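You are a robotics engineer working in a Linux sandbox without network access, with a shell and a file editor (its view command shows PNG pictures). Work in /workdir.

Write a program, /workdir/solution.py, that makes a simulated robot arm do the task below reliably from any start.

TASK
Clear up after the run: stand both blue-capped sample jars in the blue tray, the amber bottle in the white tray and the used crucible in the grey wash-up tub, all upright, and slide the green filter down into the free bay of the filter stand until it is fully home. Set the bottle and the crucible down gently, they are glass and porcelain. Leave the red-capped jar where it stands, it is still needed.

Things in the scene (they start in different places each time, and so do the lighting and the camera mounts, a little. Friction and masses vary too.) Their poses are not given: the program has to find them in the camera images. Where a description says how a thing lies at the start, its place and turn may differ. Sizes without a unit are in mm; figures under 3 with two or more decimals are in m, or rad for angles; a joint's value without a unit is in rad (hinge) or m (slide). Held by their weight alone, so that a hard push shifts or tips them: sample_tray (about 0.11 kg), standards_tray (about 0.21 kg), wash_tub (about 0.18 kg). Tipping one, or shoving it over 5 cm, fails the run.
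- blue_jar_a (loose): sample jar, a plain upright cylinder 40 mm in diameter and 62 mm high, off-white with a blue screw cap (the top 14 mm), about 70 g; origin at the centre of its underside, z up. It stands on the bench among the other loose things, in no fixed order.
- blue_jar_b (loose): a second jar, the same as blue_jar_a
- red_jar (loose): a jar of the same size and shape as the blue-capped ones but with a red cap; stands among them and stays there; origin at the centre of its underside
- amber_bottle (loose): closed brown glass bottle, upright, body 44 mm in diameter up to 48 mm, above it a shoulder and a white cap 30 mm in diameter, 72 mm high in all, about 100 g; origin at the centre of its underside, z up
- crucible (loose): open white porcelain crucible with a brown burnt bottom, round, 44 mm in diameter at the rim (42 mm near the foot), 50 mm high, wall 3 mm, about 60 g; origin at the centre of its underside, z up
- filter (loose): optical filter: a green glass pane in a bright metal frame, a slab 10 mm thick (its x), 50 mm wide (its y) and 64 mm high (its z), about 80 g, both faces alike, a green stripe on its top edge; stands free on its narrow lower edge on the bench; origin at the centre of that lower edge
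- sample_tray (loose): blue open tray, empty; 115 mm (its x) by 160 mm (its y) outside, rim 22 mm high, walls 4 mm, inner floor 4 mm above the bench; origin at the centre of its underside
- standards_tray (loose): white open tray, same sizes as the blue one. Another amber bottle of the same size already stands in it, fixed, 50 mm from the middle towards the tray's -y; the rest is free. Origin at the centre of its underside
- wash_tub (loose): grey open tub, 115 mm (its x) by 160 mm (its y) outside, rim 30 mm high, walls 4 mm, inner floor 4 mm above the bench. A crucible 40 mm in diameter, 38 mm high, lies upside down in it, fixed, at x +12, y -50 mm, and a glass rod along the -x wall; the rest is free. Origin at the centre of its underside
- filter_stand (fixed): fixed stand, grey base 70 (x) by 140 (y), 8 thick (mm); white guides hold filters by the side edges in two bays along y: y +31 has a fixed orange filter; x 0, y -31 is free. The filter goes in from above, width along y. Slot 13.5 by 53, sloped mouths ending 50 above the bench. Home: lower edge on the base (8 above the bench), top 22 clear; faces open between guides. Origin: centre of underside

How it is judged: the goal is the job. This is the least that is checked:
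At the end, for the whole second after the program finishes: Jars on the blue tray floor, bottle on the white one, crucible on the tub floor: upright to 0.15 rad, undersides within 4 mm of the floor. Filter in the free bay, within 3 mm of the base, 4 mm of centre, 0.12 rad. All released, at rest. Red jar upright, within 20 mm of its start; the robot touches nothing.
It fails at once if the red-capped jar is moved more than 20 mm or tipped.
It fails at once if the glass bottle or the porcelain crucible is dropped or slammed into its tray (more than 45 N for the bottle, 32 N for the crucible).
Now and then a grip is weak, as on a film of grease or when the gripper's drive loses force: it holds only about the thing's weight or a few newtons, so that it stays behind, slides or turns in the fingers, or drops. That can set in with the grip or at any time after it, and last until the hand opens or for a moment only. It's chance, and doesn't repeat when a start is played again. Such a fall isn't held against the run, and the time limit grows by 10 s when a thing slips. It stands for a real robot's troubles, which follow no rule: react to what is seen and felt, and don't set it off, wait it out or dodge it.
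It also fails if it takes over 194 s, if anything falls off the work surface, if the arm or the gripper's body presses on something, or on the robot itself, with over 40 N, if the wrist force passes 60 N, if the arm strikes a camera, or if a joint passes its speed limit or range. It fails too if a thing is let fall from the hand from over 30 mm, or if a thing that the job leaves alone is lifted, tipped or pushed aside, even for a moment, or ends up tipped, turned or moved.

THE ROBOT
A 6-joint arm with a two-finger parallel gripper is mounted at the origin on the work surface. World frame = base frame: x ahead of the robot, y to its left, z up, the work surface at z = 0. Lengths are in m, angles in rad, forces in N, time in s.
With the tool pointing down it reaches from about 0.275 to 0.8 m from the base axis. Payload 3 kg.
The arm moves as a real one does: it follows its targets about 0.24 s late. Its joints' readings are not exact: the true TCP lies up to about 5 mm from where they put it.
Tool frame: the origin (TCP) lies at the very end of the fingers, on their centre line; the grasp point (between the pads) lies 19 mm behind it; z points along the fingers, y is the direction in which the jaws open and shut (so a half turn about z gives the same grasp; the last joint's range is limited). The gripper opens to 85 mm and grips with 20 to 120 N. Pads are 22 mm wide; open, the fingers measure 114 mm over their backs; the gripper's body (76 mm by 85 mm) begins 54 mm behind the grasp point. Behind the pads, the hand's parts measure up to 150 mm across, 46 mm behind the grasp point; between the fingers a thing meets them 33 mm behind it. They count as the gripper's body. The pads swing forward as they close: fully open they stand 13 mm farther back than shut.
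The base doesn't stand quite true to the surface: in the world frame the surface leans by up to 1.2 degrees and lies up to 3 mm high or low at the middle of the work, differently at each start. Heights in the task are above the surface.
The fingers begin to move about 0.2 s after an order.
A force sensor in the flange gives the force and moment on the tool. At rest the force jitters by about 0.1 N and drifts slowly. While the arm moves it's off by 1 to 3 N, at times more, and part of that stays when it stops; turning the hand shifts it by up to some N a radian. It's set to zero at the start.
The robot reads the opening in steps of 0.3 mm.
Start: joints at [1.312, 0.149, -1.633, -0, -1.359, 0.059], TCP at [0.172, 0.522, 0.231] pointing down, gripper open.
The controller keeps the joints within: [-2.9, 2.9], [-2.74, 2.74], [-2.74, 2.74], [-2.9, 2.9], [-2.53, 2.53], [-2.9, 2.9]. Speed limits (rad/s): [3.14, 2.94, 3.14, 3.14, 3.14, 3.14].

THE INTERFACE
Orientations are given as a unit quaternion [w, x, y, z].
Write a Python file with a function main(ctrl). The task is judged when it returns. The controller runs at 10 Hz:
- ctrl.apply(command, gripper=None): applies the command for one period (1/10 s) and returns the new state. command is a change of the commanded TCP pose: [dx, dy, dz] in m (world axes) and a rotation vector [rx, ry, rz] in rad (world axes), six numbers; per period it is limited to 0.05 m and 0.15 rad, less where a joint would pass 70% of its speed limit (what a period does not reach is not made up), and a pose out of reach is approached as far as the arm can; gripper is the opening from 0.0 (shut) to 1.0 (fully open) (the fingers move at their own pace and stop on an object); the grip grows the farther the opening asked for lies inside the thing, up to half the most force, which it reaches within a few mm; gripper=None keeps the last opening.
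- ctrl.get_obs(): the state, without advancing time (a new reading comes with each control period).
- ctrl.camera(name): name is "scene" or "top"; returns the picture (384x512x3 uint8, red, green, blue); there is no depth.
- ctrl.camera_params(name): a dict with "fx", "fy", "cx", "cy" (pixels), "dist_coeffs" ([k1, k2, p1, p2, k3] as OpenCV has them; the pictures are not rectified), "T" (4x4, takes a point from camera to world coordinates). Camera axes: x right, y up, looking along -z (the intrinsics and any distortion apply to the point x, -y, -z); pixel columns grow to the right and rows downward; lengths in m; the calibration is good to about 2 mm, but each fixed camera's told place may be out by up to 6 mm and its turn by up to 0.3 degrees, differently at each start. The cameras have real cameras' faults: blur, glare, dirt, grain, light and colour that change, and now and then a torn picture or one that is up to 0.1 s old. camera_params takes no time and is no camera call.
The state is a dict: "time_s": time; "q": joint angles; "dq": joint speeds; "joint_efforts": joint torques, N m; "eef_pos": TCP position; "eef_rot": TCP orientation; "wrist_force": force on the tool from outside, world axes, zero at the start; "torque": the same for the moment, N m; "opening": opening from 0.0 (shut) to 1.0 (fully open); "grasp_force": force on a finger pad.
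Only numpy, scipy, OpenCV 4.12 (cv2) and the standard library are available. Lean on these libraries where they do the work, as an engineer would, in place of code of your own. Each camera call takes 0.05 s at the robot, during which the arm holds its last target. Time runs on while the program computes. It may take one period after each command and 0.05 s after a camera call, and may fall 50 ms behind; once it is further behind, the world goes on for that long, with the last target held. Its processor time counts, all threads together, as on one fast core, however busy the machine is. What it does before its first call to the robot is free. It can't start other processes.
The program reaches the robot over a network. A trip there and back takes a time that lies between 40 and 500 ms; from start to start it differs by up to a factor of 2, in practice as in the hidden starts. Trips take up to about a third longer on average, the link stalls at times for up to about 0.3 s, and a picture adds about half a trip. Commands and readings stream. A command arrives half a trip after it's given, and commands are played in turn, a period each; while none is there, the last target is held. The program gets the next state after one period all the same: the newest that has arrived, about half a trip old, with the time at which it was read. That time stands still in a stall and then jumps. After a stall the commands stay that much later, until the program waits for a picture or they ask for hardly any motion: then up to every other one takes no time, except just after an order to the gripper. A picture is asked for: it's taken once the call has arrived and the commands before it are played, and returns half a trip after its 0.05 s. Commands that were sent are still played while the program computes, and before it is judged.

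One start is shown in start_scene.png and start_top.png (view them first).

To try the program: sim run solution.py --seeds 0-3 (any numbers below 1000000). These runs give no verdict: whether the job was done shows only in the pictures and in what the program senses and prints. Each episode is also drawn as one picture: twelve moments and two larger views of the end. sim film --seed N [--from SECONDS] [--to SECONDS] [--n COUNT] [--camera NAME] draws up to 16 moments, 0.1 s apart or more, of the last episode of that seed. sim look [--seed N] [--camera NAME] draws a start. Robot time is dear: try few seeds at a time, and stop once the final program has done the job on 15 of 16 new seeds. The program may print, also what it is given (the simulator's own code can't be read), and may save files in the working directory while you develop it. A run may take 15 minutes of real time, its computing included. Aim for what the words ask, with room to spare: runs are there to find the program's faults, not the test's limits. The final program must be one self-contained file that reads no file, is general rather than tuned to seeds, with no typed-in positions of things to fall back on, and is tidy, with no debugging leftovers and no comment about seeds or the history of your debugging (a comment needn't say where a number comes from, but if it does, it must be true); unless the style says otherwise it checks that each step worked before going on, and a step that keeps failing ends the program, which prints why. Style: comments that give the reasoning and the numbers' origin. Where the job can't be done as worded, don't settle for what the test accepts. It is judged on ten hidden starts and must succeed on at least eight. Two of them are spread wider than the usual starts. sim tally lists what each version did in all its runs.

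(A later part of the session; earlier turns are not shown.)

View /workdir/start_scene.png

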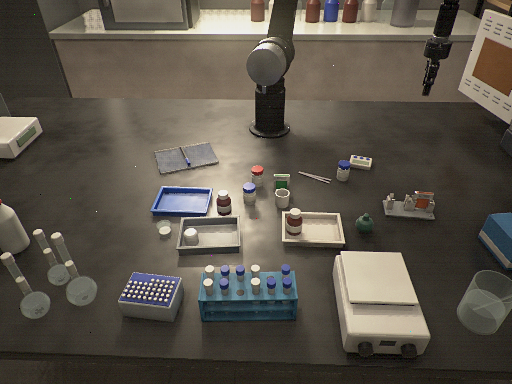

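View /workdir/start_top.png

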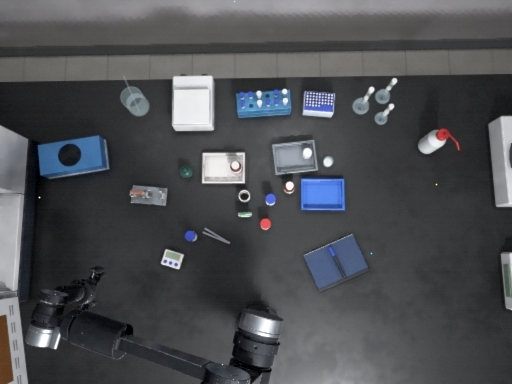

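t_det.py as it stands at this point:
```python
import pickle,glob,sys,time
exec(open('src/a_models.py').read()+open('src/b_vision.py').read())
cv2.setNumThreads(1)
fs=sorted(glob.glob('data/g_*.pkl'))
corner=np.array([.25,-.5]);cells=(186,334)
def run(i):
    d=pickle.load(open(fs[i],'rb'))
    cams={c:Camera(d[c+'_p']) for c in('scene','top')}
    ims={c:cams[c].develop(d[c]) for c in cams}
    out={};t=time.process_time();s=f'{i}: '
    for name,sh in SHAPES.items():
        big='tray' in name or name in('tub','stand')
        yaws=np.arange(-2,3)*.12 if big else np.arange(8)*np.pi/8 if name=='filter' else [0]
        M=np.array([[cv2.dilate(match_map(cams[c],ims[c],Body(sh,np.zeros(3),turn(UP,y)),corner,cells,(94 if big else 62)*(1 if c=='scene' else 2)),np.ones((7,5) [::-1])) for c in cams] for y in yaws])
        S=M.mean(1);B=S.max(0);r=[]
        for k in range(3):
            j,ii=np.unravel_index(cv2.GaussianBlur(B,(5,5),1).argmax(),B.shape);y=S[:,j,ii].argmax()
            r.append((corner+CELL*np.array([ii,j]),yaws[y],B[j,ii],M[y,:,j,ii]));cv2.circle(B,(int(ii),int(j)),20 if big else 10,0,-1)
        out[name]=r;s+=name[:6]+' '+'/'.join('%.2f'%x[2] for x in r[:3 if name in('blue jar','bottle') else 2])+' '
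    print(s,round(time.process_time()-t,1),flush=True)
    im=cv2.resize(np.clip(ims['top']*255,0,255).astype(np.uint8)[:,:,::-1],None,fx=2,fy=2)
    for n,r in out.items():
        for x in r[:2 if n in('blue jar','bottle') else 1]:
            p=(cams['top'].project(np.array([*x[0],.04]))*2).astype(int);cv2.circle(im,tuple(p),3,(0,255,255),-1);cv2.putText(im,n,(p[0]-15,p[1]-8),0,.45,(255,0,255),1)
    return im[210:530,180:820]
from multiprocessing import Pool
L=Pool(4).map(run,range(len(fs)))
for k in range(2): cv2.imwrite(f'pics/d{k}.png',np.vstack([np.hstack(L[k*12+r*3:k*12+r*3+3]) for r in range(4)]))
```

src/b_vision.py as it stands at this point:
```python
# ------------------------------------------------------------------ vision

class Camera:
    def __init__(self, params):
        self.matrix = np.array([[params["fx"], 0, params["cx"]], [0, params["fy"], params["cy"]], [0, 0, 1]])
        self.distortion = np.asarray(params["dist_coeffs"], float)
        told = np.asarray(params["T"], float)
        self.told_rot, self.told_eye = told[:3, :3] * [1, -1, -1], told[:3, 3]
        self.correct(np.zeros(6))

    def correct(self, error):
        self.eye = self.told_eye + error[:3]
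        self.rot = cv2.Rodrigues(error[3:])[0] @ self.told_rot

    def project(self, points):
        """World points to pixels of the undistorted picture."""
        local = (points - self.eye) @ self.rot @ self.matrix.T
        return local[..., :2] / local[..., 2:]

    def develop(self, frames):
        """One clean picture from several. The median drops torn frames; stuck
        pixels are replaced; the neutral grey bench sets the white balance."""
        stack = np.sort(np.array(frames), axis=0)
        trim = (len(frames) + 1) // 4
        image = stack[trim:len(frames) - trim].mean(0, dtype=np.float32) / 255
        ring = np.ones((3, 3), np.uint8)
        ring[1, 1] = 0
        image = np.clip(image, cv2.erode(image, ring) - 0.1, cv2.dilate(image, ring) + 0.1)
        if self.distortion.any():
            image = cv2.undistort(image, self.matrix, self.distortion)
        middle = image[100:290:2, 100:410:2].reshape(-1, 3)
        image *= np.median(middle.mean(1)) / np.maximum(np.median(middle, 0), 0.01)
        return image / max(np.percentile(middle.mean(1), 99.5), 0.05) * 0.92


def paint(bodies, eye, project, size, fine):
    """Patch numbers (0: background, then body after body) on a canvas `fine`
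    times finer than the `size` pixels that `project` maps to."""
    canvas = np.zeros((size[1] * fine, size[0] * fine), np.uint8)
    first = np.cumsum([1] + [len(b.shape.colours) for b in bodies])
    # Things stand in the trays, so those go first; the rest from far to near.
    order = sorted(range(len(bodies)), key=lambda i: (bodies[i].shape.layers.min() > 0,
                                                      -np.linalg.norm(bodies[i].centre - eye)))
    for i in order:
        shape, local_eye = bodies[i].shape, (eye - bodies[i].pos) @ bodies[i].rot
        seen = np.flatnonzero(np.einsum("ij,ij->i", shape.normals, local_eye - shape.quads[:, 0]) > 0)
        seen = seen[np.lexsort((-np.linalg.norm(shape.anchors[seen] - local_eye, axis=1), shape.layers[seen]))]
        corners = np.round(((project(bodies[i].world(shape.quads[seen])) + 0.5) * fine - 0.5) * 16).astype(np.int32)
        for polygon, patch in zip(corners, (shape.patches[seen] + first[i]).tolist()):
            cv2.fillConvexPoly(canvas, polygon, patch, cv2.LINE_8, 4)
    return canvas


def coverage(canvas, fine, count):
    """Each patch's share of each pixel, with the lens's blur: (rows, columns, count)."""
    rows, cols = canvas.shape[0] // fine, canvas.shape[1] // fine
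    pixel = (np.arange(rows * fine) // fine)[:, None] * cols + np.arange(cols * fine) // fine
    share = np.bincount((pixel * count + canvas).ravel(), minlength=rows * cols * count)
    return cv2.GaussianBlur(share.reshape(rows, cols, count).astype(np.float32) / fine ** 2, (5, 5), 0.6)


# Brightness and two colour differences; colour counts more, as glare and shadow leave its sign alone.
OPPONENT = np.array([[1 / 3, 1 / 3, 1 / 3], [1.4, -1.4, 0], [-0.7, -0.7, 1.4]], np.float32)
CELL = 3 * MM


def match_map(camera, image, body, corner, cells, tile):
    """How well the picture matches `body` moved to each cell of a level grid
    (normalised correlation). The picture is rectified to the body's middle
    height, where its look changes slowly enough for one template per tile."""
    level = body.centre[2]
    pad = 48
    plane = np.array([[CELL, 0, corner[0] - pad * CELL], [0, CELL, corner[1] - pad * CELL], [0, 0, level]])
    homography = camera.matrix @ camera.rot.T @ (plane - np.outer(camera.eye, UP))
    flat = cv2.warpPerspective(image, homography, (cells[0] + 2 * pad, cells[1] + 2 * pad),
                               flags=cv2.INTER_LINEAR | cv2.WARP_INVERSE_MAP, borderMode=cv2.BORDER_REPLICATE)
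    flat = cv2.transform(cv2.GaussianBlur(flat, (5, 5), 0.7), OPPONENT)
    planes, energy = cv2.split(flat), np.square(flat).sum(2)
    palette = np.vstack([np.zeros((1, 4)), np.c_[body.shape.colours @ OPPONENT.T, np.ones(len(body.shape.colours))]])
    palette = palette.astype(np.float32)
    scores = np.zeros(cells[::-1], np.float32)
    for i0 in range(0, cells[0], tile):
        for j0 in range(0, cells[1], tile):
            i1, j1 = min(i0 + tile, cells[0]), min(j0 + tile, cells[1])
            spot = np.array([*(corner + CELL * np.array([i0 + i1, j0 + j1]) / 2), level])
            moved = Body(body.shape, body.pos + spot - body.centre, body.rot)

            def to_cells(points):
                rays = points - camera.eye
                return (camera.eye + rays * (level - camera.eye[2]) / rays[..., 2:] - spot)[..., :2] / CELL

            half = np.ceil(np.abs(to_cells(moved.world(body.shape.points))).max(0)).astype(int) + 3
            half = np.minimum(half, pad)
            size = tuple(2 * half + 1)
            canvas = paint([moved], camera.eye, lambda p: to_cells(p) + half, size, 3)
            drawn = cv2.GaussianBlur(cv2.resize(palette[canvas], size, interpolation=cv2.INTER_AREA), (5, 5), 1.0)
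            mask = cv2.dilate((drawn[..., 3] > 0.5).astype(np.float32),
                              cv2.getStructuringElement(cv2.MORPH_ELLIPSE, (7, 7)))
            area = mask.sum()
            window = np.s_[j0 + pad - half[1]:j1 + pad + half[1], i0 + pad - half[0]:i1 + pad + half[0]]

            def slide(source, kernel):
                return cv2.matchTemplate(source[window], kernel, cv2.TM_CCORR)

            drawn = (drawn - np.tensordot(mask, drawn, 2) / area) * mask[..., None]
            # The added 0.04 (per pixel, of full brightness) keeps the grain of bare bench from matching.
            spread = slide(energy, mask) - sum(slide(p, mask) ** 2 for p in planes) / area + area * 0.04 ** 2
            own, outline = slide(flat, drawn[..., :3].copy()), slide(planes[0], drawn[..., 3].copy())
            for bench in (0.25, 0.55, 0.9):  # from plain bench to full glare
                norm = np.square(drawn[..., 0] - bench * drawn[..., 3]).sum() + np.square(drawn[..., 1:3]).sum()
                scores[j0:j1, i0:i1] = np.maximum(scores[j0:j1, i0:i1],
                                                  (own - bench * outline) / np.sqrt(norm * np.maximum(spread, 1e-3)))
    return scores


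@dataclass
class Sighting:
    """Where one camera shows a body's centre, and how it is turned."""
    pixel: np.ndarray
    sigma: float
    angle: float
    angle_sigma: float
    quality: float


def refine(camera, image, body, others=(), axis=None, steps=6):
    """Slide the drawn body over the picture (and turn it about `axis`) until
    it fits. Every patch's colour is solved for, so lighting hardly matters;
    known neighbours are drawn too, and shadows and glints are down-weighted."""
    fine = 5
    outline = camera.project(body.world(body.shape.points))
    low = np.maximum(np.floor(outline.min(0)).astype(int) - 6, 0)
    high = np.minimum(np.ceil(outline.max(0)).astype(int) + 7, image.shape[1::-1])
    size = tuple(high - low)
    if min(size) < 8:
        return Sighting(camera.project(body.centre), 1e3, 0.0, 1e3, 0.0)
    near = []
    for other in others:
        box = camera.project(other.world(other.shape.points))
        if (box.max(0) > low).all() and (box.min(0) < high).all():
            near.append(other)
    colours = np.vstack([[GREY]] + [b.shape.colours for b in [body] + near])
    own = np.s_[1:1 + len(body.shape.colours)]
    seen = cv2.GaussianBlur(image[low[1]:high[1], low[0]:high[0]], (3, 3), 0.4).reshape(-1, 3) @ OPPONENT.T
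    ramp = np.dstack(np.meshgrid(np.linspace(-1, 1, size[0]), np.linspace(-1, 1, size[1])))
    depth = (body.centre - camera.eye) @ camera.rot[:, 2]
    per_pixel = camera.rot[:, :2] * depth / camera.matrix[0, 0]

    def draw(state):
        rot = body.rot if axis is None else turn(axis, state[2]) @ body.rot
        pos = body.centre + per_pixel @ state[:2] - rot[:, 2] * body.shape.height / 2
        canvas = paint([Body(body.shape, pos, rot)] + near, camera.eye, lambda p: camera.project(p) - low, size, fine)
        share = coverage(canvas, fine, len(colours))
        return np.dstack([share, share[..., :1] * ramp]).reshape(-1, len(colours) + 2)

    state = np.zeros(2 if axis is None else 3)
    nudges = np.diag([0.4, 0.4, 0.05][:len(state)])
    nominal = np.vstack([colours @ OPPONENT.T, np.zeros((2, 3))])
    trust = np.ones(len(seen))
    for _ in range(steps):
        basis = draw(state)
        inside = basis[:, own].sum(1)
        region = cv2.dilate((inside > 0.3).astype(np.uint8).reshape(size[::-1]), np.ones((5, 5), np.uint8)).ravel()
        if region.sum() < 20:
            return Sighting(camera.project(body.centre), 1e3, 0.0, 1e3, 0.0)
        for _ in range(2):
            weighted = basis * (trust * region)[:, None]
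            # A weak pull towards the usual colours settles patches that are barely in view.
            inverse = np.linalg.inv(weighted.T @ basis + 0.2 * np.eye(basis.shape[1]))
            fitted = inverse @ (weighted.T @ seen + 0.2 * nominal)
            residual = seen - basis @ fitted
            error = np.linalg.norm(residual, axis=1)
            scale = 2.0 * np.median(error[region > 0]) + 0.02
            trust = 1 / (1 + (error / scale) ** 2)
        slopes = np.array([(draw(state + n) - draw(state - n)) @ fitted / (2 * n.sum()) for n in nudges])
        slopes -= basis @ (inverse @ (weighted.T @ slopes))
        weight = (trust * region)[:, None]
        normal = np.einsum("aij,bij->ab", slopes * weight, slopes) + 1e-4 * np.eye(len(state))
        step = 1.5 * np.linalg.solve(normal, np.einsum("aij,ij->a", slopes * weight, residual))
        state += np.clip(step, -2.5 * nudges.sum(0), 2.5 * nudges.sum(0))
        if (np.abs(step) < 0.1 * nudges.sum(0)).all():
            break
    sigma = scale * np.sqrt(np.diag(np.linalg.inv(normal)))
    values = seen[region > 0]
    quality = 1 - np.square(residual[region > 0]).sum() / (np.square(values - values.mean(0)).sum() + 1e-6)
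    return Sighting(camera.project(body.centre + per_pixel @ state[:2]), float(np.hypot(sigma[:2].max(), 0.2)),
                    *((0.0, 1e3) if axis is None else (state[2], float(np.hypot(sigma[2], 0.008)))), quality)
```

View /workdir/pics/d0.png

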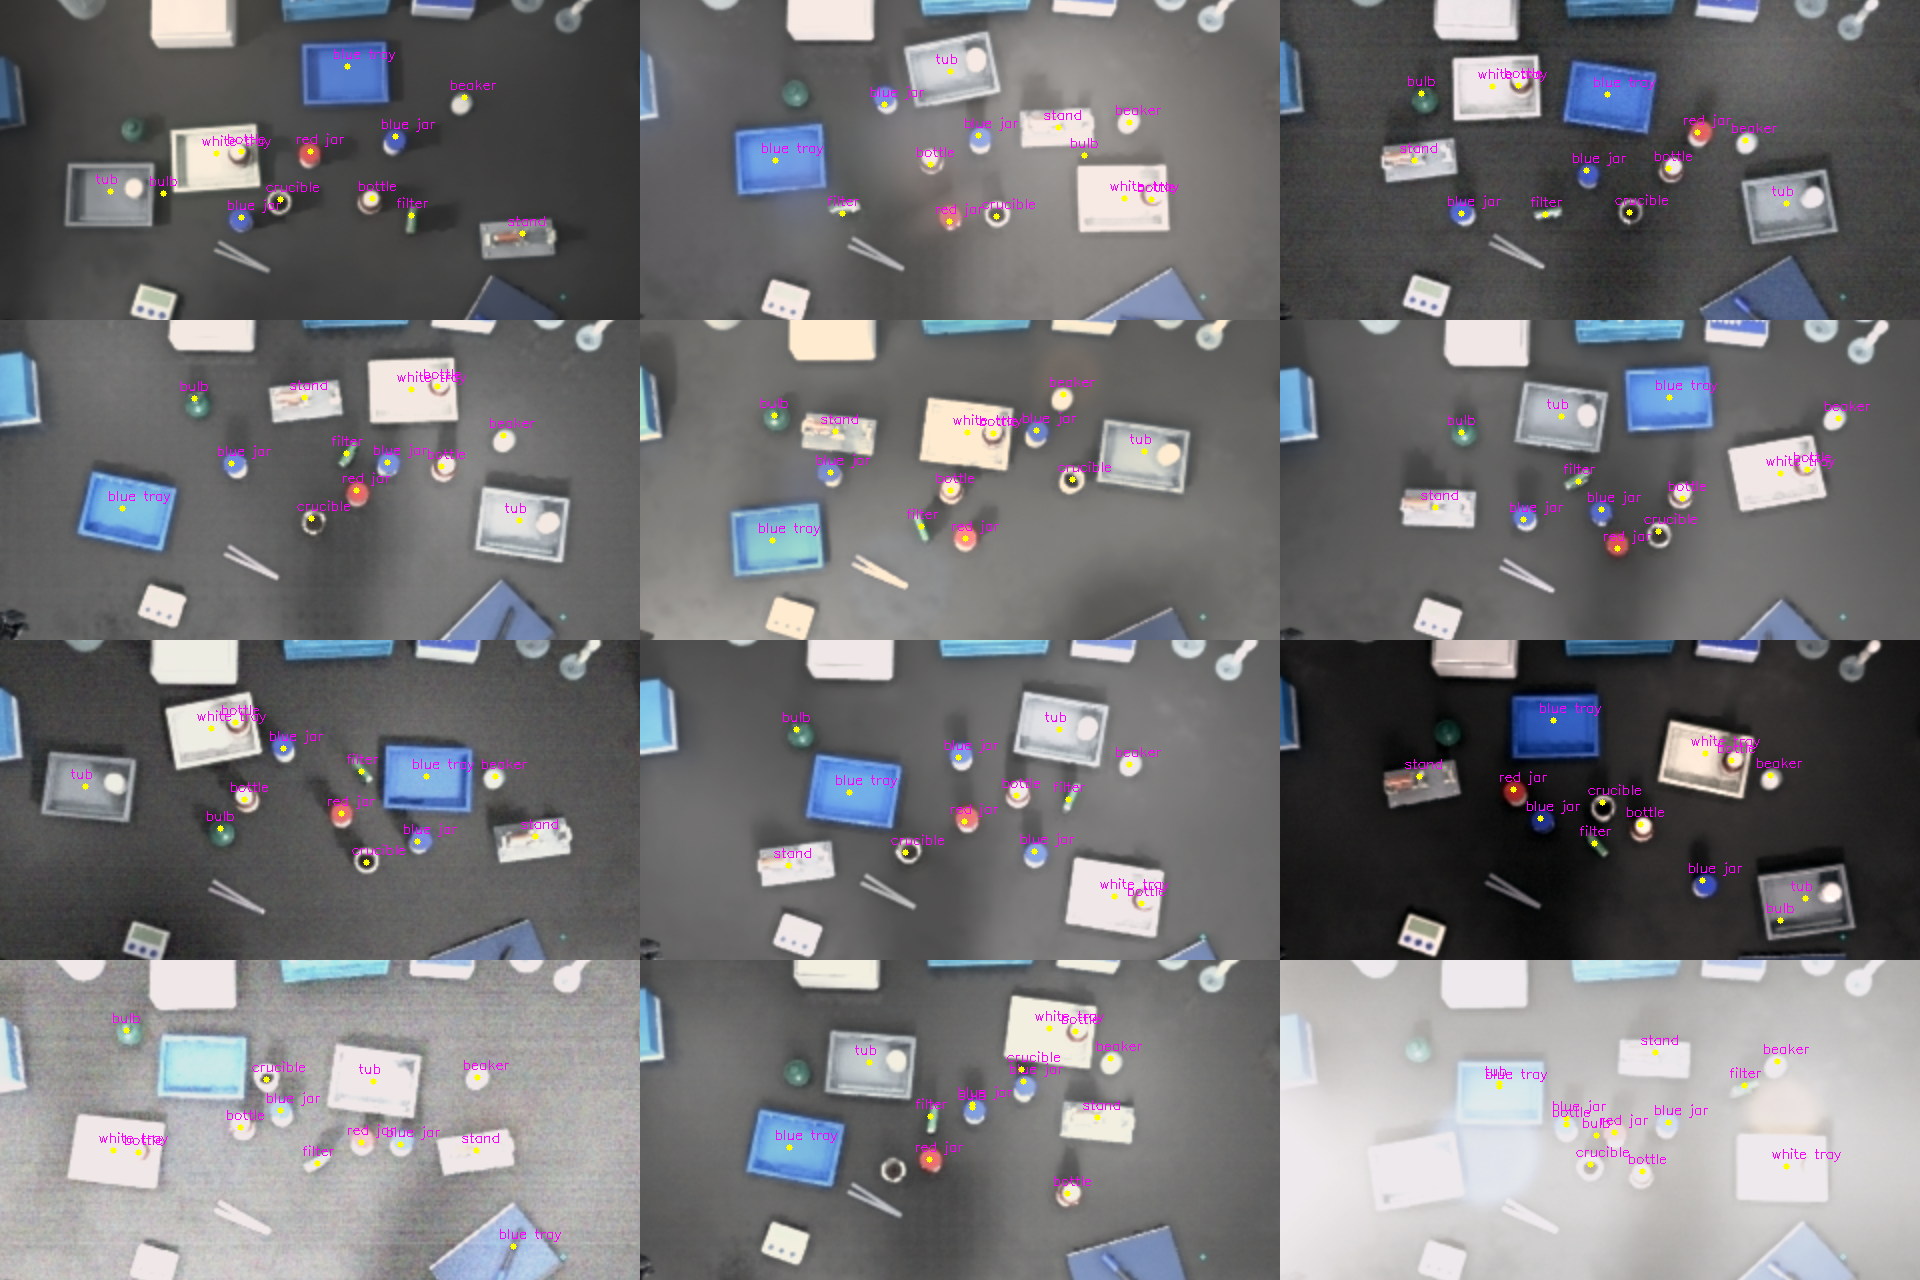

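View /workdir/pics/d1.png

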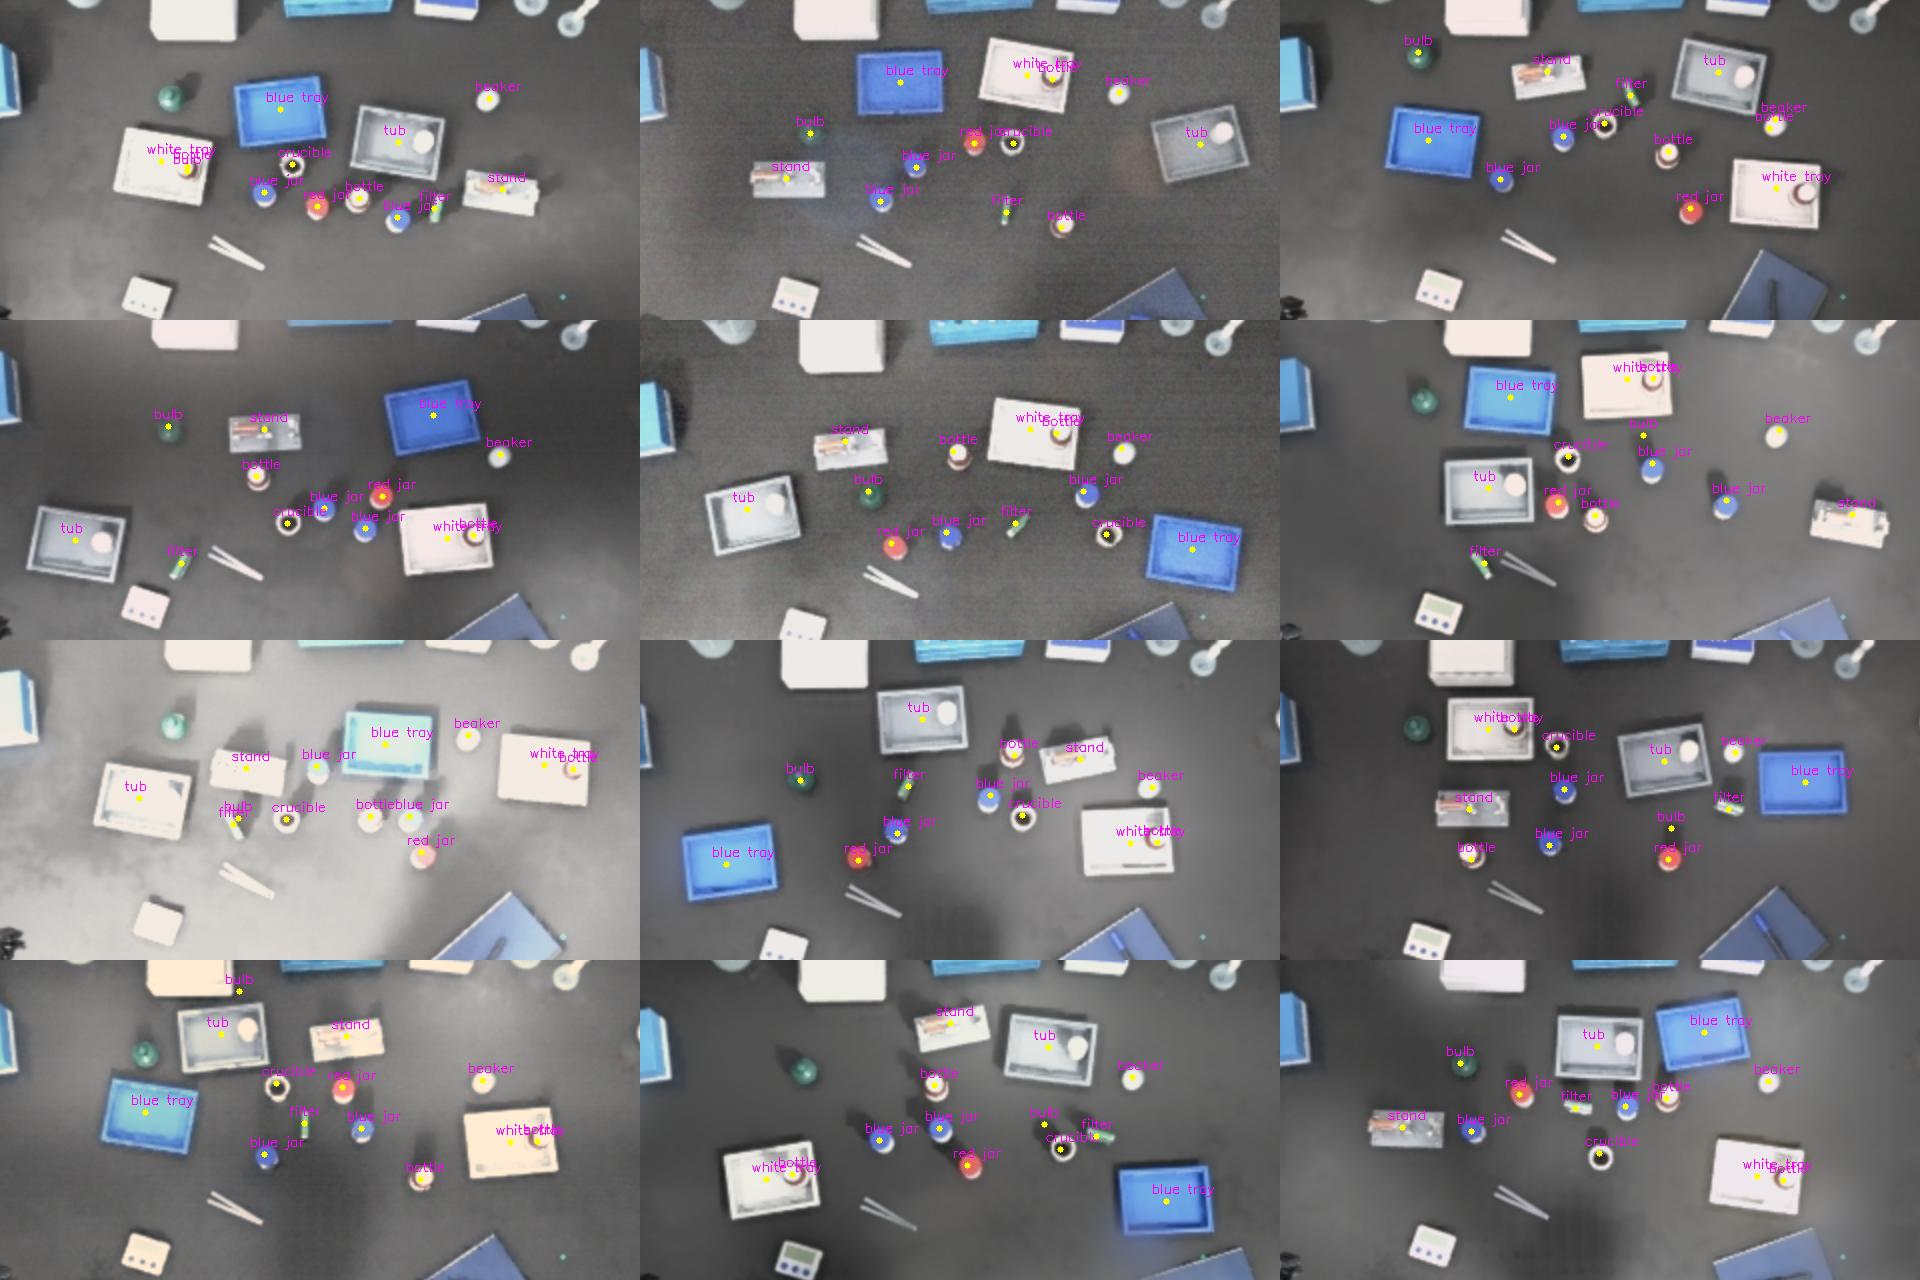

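```bash
cd /workdir; python3 - <<'E'
s=open('src/b_vision.py').read()
old=s[s.index("        middle = image[100:290:2"):s.index("def paint(")]
new='''        middle = image[100:290:2, 100:410:2].reshape(-1, 3)
        bench = np.maximum(np.median(middle, 0), 0.01)
        # Clipping at the most weakened channel's ceiling keeps blown-out white from taking on a tint.
        image = np.minimum(image * bench.min() / bench, bench.min() / bench.max())
        white = max(np.percentile(image[100:290:2, 100:410:2].mean(2), 99.5), 0.05)
        # A bench brighter than usual (0.4 of white) means overexposure, which bleaches every colour.
        self.exposure = max(1.0, float(bench.min() / white / 0.4)) if self.overhead else 1.0
        return (image * (0.92 / white)).astype(np.float32)

    def colours(self, shape):
        """The shape's colours as this camera is likely to show them now."""
        colours = shape.colours
        if self.overhead:  # the overhead camera shows the sides of things about as bright as their tops
            colours = colours + (colours.max(1, keepdims=True) > 0.38) * 0.5 * (0.9 - colours.max(1, keepdims=True))
        return np.minimum(colours * self.exposure, 0.92)


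'''
s=s.replace(old,new)
s=s.replace("        self.correct(np.zeros(6))\n","        self.overhead = self.told_rot[2, 2] < -0.9\n        self.exposure = 1.0\n        self.correct(np.zeros(6))\n")
s=s.replace("np.c_[body.shape.colours @ OPPONENT.T","np.c_[camera.colours(body.shape) @ OPPONENT.T")
s=s.replace("[b.shape.colours for b in [body] + near]","[camera.colours(b.shape) for b in [body] + near]")
s=s.replace("drawn = (drawn - np.tensordot(mask, drawn, 2) / area) * mask[..., None]","# Only brightness is taken relative to its mean: the bench has no colour, so colour counts as it is.\n            drawn = (drawn - np.tensordot(mask, drawn, 2) / area * np.float32([1, 0, 0, 1])) * mask[..., None]")
s=s.replace("sum(slide(p, mask) ** 2 for p in planes) / area","slide(brightness, mask) ** 2 / area").replace("planes, energy = cv2.split(flat)","brightness, energy = flat[..., 0].copy()").replace("planes[0]","brightness")
open('src/b_vision.py','w').write(s)
E
cat > src/c_world.py <<'E'
# ------------------------------------------------------------- world model

FIXTURES = {"stand": (35, 70), "blue tray": (57.5, 80), "white tray": (57.5, 80), "tub": (57.5, 80)}  # half sizes, mm
LOOSE = ["red jar", "blue jar", "blue jar", "bottle", "filter", "crucible"]
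ORNAMENTS = ["beaker", "bulb"]
TRAY_FLOOR = 4 * MM
# The searched part of the bench: all that the arm reaches in front of its base.
SEARCH_CORNER, SEARCH_CELLS = np.array([0.25, -0.5]), (186, 334)


@dataclass(eq=False)
class Thing:
    name: str
    spot: int = -1                 # its centre, as an index into World.spots
    rot: np.ndarray = None         # relative to the bench

    @property
    def shape(self):
        return SHAPES[self.name]

    @property
    def yaw(self):
        return np.arctan2(self.rot[1, 0], self.rot[0, 0])


class World:
    """Everything seen and felt goes into one least-squares estimate of the two
    cameras' errors, the bench's lean, the arm's error and where things are.
    Each source alone is out by up to a centimetre; the slot allows under 2 mm."""

    # Spreads, about half of each limit the task states. Per camera: place, turn. Bench: height, two slopes.
    # Arm: outward, sideways and upward error, then the change of each per metre of reach.
    PRIOR = np.array(2 * (3 * [3 * MM] + 3 * [0.003]) + [2 * MM, 0.01, 0.01] + 3 * [2 * MM] + 3 * [0.005])
    MIDDLE = np.array([0.52, 0.0])

    def __init__(self, cameras):
        self.cameras = cameras
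        self.errors = np.zeros(len(self.PRIOR))
        self.spots = np.zeros((0, 3))      # x, y, height above the bench; for a hold: x, y, z in the tool frame
        self.spot_priors = np.zeros((0, 2, 3))
        self.sightings, self.holds, self.things = [], [], []

    def bench(self, xy):
        return self.errors[12] + (np.asarray(xy)[..., :2] - self.MIDDLE) @ self.errors[13:15]

    @property
    def lean(self):
        return turn([self.errors[14], -self.errors[13], 0], 1.0)

    def arm_error(self, tcp):
        """True TCP minus reported TCP. Joint offsets make it turn with the arm."""
        reach = np.linalg.norm(tcp[..., :2], axis=-1, keepdims=True)
        outward = tcp * [1, 1, 0] / reach
        error = self.errors[15:18] + (reach - self.MIDDLE[0]) * self.errors[18:21]
        return error[..., :1] * outward + error[..., 1:2] * np.cross(UP, outward) + error[..., 2:] * UP

    def point(self, spot):
        return self.spots[spot] + np.multiply.outer(self.bench(self.spots[spot]), UP)

    def add_spot(self, value, sigma):
        self.spots = np.vstack([self.spots, value])
        self.spot_priors = np.concatenate([self.spot_priors, [[value, sigma]]])
        return len(self.spots) - 1

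    def put(self, thing, xy, rot, floor=0.0):
        """Record that the thing now rests at about xy."""
        thing.rot = rot
        rise = -((thing.shape.points - UP * thing.shape.height / 2) @ rot[2]).min()
        thing.spot = self.add_spot([*xy[:2], floor + rise], [30 * MM, 30 * MM, 0.3 * MM])

    def body(self, thing):
        rot = self.lean @ thing.rot
        return Body(thing.shape, self.point(thing.spot) - rot[:, 2] * thing.shape.height / 2, rot)

    def bodies(self, but=None):
        return [self.body(t) for t in self.things if t is not but]

    def find(self, name):
        return next(t for t in self.things if t.name == name)

    def add_sighting(self, camera, spot, seen):
        self.sightings.append((self.cameras.index(camera), spot, *seen.pixel, seen.sigma))

    def add_hold(self, spot, hold, tcp, rot, sigma):
        """The thing's centre was at `spot` while it sat at `hold` in the hand."""
        self.holds.append((spot, hold, tcp, rot, sigma))

    def solve(self):
        sightings = np.array(self.sightings)
        which, spots = sightings[:, 0], sightings[:, 1].astype(int)
        holds = [np.array(column) for column in zip(*self.holds)]

        def soften(residual):
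            """Beyond about two spreads a measurement loses its pull."""
            return 2 * np.sign(residual) * np.sqrt(np.log1p((residual / 2) ** 2))

        def residuals(x):
            self.errors, self.spots = x[:len(self.PRIOR)] * self.PRIOR, x[len(self.PRIOR):].reshape(-1, 3) * MM
            parts = [x[:len(self.PRIOR)], (self.spots - self.spot_priors[:, 0]) / self.spot_priors[:, 1]]
            for i, camera in enumerate(self.cameras):
                camera.correct(self.errors[6 * i:6 * i + 6])
                rows = sightings[which == i]
                parts.append(soften((camera.project(self.point(spots[which == i])) - rows[:, 2:4]) / rows[:, 4:]))
            if holds:
                spot, hold, tcp, rot, sigma = holds
                in_hand = np.einsum("ni,nij->nj", self.point(spot) - tcp - self.arm_error(tcp), rot)
                parts.append(soften((in_hand - self.spots[hold]) / sigma))
            return np.concatenate([p.ravel() for p in parts])

        start = np.r_[self.errors / self.PRIOR, self.spots.ravel() / MM]
        residuals(least_squares(residuals, start, x_scale="jac", max_nfev=15, ftol=1e-3).x)

    def footprint_distance(self, thing, xy):
        """Distance from xy to the ground a thing covers (0 inside)."""
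        offset = xy - self.spots[thing.spot, :2]
        if thing.name in FIXTURES:
            local = np.abs(offset @ thing.rot[:2, :2]) - np.array(FIXTURES[thing.name]) * MM
            return np.linalg.norm(np.maximum(local, 0), axis=-1)
        return np.maximum(np.linalg.norm(offset, axis=-1) - (5 if thing.name == "filter" else 21) * MM, 0)

    def search(self, images, thing, rots, corner, cells, slack, allowed):
        """The best place and turn for a thing on both cameras' joint evidence.
        `slack` (cells) is how far the two may disagree; `allowed` masks places."""
        best = (-1.0,)
        grid = corner + CELL * np.dstack(np.meshgrid(np.arange(cells[0]), np.arange(cells[1])))
        free = allowed(grid)
        for rot in rots:
            heights = thing.shape.points @ rot[2]
            body = Body(thing.shape, UP * (self.bench(grid.mean((0, 1))) - heights.min()), rot)
            tile = 94 if thing.name in FIXTURES else 62
            maps = [match_map(camera, image, body, corner, cells, tile * (1 + camera.overhead))
                    for camera, image in zip(self.cameras, images)]
            # An overexposed camera has less to say.
            joint = np.average([cv2.dilate(m, np.ones((2 * slack + 1,) * 2)) for m in maps], axis=0,
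                               weights=[1 / camera.exposure for camera in self.cameras])
            row, col = np.unravel_index(np.argmax(cv2.GaussianBlur(joint, (5, 5), 1) * free), joint.shape)
            if joint[row, col] > best[0]:
                window = np.s_[max(row - slack - 1, 0):row + slack + 2, max(col - slack - 1, 0):col + slack + 2]
                best = (float(joint[row, col]), rot, [grid[window].reshape(-1, 2)[m[window].argmax()] for m in maps])
        return best

    def measure(self, thing, views, starts=None):
        """Refine a thing's pose in (camera, image) views; returns the sightings."""
        turns = thing.name in FIXTURES or thing.name == "filter" or thing.rot[2, 2] < 0.5
        body, others, found = self.body(thing), self.bodies(but=thing), []
        for i, (camera, image) in enumerate(views):
            shift = 0 if starts is None else np.r_[starts[i] - body.centre[:2], 0]
            seen = refine(camera, image, Body(body.shape, body.pos + shift, body.rot), others, UP if turns else None)
            if thing.name in FIXTURES and thing.name != "stand":
                seen.sigma *= 2  # wide things are only roughly a single point
            self.add_sighting(camera, thing.spot, seen)
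            found.append(seen)
        if turns:
            thing.rot = turn(UP, np.average([s.angle for s in found],
                                            weights=[s.angle_sigma ** -2 for s in found])) @ thing.rot
        return found

    def survey(self, images):
        """Find everything, the most distinct things first. They bring the two
        cameras into line and rule out ground for those that follow."""
        views = list(zip(self.cameras, images))

        def unclaimed(margin):
            return lambda xy: np.all([np.ones(xy.shape[:2], bool)]
                                     + [self.footprint_distance(t, xy) > margin for t in self.things], axis=0)

        for name in [*FIXTURES, *LOOSE, *ORNAMENTS]:
            thing = Thing(name)
            yaws = (np.arange(-3, 4) * 0.13 if name in FIXTURES
                    else np.arange(10) * np.pi / 10 if name == "filter" else [0.0])
            score, rot, places = self.search(images, thing, [turn(UP, a) for a in yaws], SEARCH_CORNER, SEARCH_CELLS,
                                             3 if name in FIXTURES else 1, unclaimed((30 if name in FIXTURES else 16) * MM))
            thing.score = score
            if score < 0.3:
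                if name in ORNAMENTS:
                    continue
                raise Failure(f"cannot find the {name} in the pictures")
            self.put(thing, np.mean(places, 0), rot)
            self.things.append(thing)
            self.measure(thing, views, places)
            if name in ("tub", ORNAMENTS[-1]):
                self.solve()
        # Now that the neighbours are known, measure everything afresh.
        self.sightings = []
        for thing in self.things:
            if thing.name not in ORNAMENTS:
                thing.seen = self.measure(thing, views)
            else:
                self.spot_priors[thing.spot, 0] = self.spots[thing.spot]
        self.solve()


E
cat > t_det.py <<'E'
import pickle,glob,sys,time
exec(''.join(open(f'src/{n}.py').read() for n in('a_models','b_vision','c_world')))
cv2.setNumThreads(1);np.set_printoptions(precision=1,suppress=True,linewidth=200)
fs=sorted(glob.glob('data/g_*.pkl'))
def run(i):
    d=pickle.load(open(fs[i],'rb'))
    cams=[Camera(d[c+'_p']) for c in('scene','top')]
    ims=[c.develop(d[n]) for c,n in zip(cams,('scene','top'))]
    t=time.process_time();w=World(cams);w.survey(ims);t=time.process_time()-t
    res=[np.linalg.norm(w.cameras[int(c)].project(w.point(int(s)))-[u,v]) for c,s,u,v,sg in w.sightings]
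    f=w.find('filter').seen;s=w.find('stand').seen
    print(i,' '.join('%s %.2f'%(x.name[:3],x.score) for x in w.things),'t%.1f'%t,'rms %.2f max %.2f %s'%(np.sqrt(np.mean(np.square(res))),max(res),w.things[np.argmax(res)//2].name[:4]),'dyaw f %.3f(%.3f %.3f) s %.3f'%(f[0].angle-f[1].angle,f[0].angle_sigma,f[1].angle_sigma,s[0].angle-s[1].angle),w.errors[12:15]*1000,flush=True)
    out=[]
    for cam,im in zip(cams,ims):
        im=cv2.resize(np.clip(im*255,0,255).astype(np.uint8)[:,:,::-1],None,fx=2,fy=2)
        for k,th in enumerate(w.things):
            b=w.body(th);p=cam.project(b.world(b.shape.points))*2+.5
            cv2.polylines(im,[cv2.convexHull((p*16).astype(np.int32))],True,(0,255,255),1,cv2.LINE_AA,4);cv2.putText(im,th.name[:3],tuple(p.min(0).astype(int)),0,.45,(255,0,255),1)
        out.append(im[210:530,180:820])
    return out,[(t.name,*w.spots[t.spot,:2],t.yaw) for t in w.things]
from multiprocessing import Pool
R=Pool(4).map(run,range(len(fs)));L=[r[0][1] for r in R]
for k in range(2): cv2.imwrite(f'pics/d{k}.png',np.vstack([np.hstack(L[k*12+r*3:k*12+r*3+3]) for r in range(4)]))
np.set_printoptions(precision=3)
for n in SHAPES:
    a=np.array([x[1:] for r in R for x in r[1] if x[0]==n]);print('99',n,a.min(0),a.max(0))
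E
OMP_NUM_THREADS=1 python3 t_det.py | sort -n
```

View /workdir/pics/d0.png

```text
0 sta 0.82 blu 0.95 whi 0.74 tub 0.72 red 0.95 blu 0.93 blu 0.92 bot 0.83 fil 0.72 cru 0.77 bea 0.94 bul 0.65 t3.6 rms 0.13 max 0.30 whit dyaw f 0.033(0.015 0.022) s 0.028 [ -0.7 -12.9   0.7]
1 sta 0.71 blu 0.94 whi 0.76 tub 0.55 red 0.87 blu 0.93 blu 0.63 bot 0.83 fil 0.66 cru 0.79 bea 0.88 bul 0.74 t3.5 rms 0.29 max 0.84 whit dyaw f 0.034(0.029 0.019) s 0.009 [ 1.3 -1.4 18.7]
2 sta 0.78 blu 0.90 whi 0.70 tub 0.72 red 0.93 blu 0.82 blu 0.70 bot 0.85 fil 0.75 cru 0.71 bea 0.92 bul 0.72 t3.3 rms 0.24 max 0.48 filt dyaw f -0.007(0.022 0.018) s -0.003 [-0.1 -0.4 12.2]
3 sta 0.80 blu 0.92 whi 0.73 tub 0.67 red 0.84 blu 0.82 blu 0.80 bot 0.86 fil 0.76 cru 0.78 bea 0.91 bul 0.73 t3.3 rms 0.16 max 0.26 tub dyaw f 0.025(0.015 0.020) s 0.002 [-0.4  5.6  5.8]
4 sta 0.77 blu 0.79 whi 0.80 tub 0.73 red 0.90 blu 0.89 blu 0.82 bot 0.88 fil 0.70 cru 0.75 bea 0.92 bul 0.82 t3.4 rms 0.19 max 0.41 whit dyaw f 0.010(0.026 0.022) s 0.012 [ 0.1 -6.  15.3]
5 sta 0.77 blu 0.93 whi 0.76 tub 0.72 red 0.85 blu 0.74 blu 0.62 bot 0.82 fil 0.81 cru 0.58 bea 0.95 bul 0.71 t3.5 rms 0.31 max 1.04 blue dyaw f 0.042(0.020 0.020) s -0.000 [  0.9 -13.3  -5.9]
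6 sta 0.74 blu 0.81 whi 0.70 tub 0.70 red 0.93 blu 0.93 blu 0.80 bot 0.86 fil 0.73 cru 0.68 bea 0.69 bul 0.60 t3.5 rms 0.18 max 0.44 blue dyaw f -0.036(0.017 0.024) s 0.000 [ -0.2 -10.9   6.9]
7 sta 0.78 blu 0.95 whi 0.75 tub 0.65 red 0.88 blu 0.80 blu 0.64 bot 0.80 fil 0.77 cru 0.62 bea 0.90 bul 0.68 t3.5 rms 0.31 max 1.12 whit dyaw f 0.064(0.019 0.020) s 0.002 [ 0.9  5.5 10.8]
8 sta 0.80 blu 0.93 whi 0.68 tub 0.64 red 0.94 blu 0.89 blu 0.71 bot 0.86 fil 0.77 cru 0.58 bea 0.87 bul 0.68 t3.4 rms 0.29 max 0.87 blue dyaw f -0.090(0.015 0.020) s 0.004 [-0.9 -4.6 -5.6]
9 sta 0.86 blu 0.74 whi 0.68 tub 0.68 red 0.88 blu 0.89 blu 0.65 bot 0.79 fil 0.76 cru 0.59 bea 0.45 bul 0.73 t3.4 rms 0.47 max 1.72 cruc dyaw f 0.053(0.023 0.035) s 0.045 [0.3 2.9 2.3]
10 sta 0.74 blu 0.93 whi 0.77 tub 0.73 red 0.87 blu 0.64 blu 0.62 bot 0.83 fil 0.63 cru 0.55 bea 0.93 bul 0.71 t3.5 rms 0.33 max 0.79 filt dyaw f 0.022(0.015 0.017) s -0.005 [ -0.1 -10.3  14.1]
11 sta 0.79 blu 0.71 whi 0.66 tub 0.53 red 0.81 blu 0.85 blu 0.56 bot 0.75 fil 0.72 cru 0.58 bea 0.50 bul 0.67 t3.5 rms 0.74 max 2.89 cruc dyaw f -0.024(0.020 0.044) s 0.011 [-0.3  1.5 -3.5]
12 sta 0.83 blu 0.95 whi 0.73 tub 0.73 red 0.93 blu 0.92 blu 0.90 bot 0.87 fil 0.72 cru 0.75 bea 0.94 bul 0.57 t3.3 rms 0.19 max 0.42 blue dyaw f 0.065(0.020 0.020) s 0.041 [-0.4  4.6 -8.2]
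13 sta 0.72 blu 0.85 whi 0.77 tub 0.77 red 0.95 blu 0.90 blu 0.82 bot 0.86 fil 0.72 cru 0.77 bea 0.94 bul 0.73 t3.3 rms 0.19 max 0.48 blue dyaw f -0.020(0.018 0.020) s -0.008 [  0.1 -10.6   3.6]
14 sta 0.75 blu 0.89 whi 0.81 tub 0.71 red 0.92 blu 0.92 blu 0.92 bot 0.82 fil 0.73 cru 0.78 bea 0.93 bul 0.66 t3.4 rms 0.17 max 0.32 blue dyaw f 0.002(0.014 0.026) s 0.010 [-0.8 -2.1 16.9]
15 sta 0.72 blu 0.95 whi 0.79 tub 0.65 red 0.93 blu 0.88 blu 0.79 bot 0.83 fil 0.68 cru 0.64 bea 0.89 bul 0.73 t3.3 rms 0.24 max 0.78 blue dyaw f 0.018(0.017 0.022) s 0.005 [-0.4  4.6 -8. ]
16 sta 0.69 blu 0.94 whi 0.80 tub 0.58 red 0.93 blu 0.91 blu 0.90 bot 0.72 fil 0.72 cru 0.56 bea 0.92 bul 0.48 t3.4 rms 0.24 max 0.64 filt dyaw f 0.016(0.021 0.022) s 0.004 [-1.  -7.4 -4.8]
17 sta 0.68 blu 0.85 whi 0.68 tub 0.68 red 0.93 blu 0.58 blu 0.56 bot 0.87 fil 0.81 cru 0.78 bea 0.75 bul 0.71 t3.5 rms 0.28 max 0.69 blue dyaw f -0.013(0.023 0.017) s -0.004 [-0.6  4.1 18.9]
18 sta 0.63 blu 0.85 whi 0.74 tub 0.58 red 0.77 blu 0.80 blu 0.76 bot 0.77 fil 0.69 cru 0.67 bea 0.86 bul 0.64 t3.5 rms 0.46 max 1.89 blue dyaw f -0.040(0.019 0.024) s -0.008 [-0.6  6.3  8.2]
19 sta 0.74 blu 0.93 whi 0.70 tub 0.66 red 0.90 blu 0.84 blu 0.64 bot 0.77 fil 0.71 cru 0.60 bea 0.89 bul 0.63 t3.5 rms 0.17 max 0.46 whit dyaw f 0.014(0.018 0.018) s 0.010 [  0.4 -13.1  -2.9]
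20 sta 0.77 blu 0.96 whi 0.72 tub 0.69 red 0.90 blu 0.74 blu 0.68 bot 0.83 fil 0.68 cru 0.72 bea 0.95 bul 0.66 t3.3 rms 0.16 max 0.35 stan dyaw f -0.055(0.021 0.024) s 0.002 [ 0.8  3.5 10.1]
21 sta 0.81 blu 0.92 whi 0.75 tub 0.52 red 0.74 blu 0.77 blu 0.76 bot 0.82 fil 0.76 cru 0.57 bea 0.90 bul 0.72 t3.5 rms 0.25 max 0.48 whit dyaw f 0.024(0.016 0.022) s 0.010 [-0.1  8.9 -8.7]
22 sta 0.74 blu 0.78 whi 0.78 tub 0.60 red 0.94 blu 0.93 blu 0.89 bot 0.83 fil 0.77 cru 0.64 bea 0.57 bul 0.73 t3.3 rms 0.28 max 0.81 blue dyaw f -0.055(0.021 0.022) s 0.006 [ -0.1 -11.1  -4.4]
23 sta 0.81 blu 0.88 whi 0.73 tub 0.67 red 0.93 blu 0.93 blu 0.68 bot 0.82 fil 0.68 cru 0.61 bea 0.92 bul 0.79 t3.4 rms 0.18 max 0.45 tub dyaw f 0.014(0.020 0.021) s 0.012 [ 0.1  1.9 -6.5]
99 beaker [ 0.272 -0.441  0.   ] [0.682 0.309 0.   ]
99 blue jar [ 0.263 -0.367  0.   ] [0.643 0.267 0.   ]
99 blue tray [ 0.253 -0.429 -0.185] [0.71  0.44  0.637]
99 bottle [ 0.369 -0.213  0.   ] [0.63  0.246 0.   ]
99 bulb [0.468 0.188 0.   ] [0.724 0.39  0.   ]
99 crucible [ 0.406 -0.33   0.   ] [0.641 0.129 0.   ]
99 filter [ 0.331 -0.262  0.203] [0.638 0.264 2.993]
99 red jar [ 0.397 -0.19   0.   ] [0.578 0.188 0.   ]
99 stand [ 0.371 -0.459 -0.159] [0.712 0.392 0.224]
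99 tub [ 0.34  -0.454 -0.208] [0.707 0.47  0.206]
99 white tray [ 0.349 -0.417 -0.209] [0.711 0.405 0.198]
```

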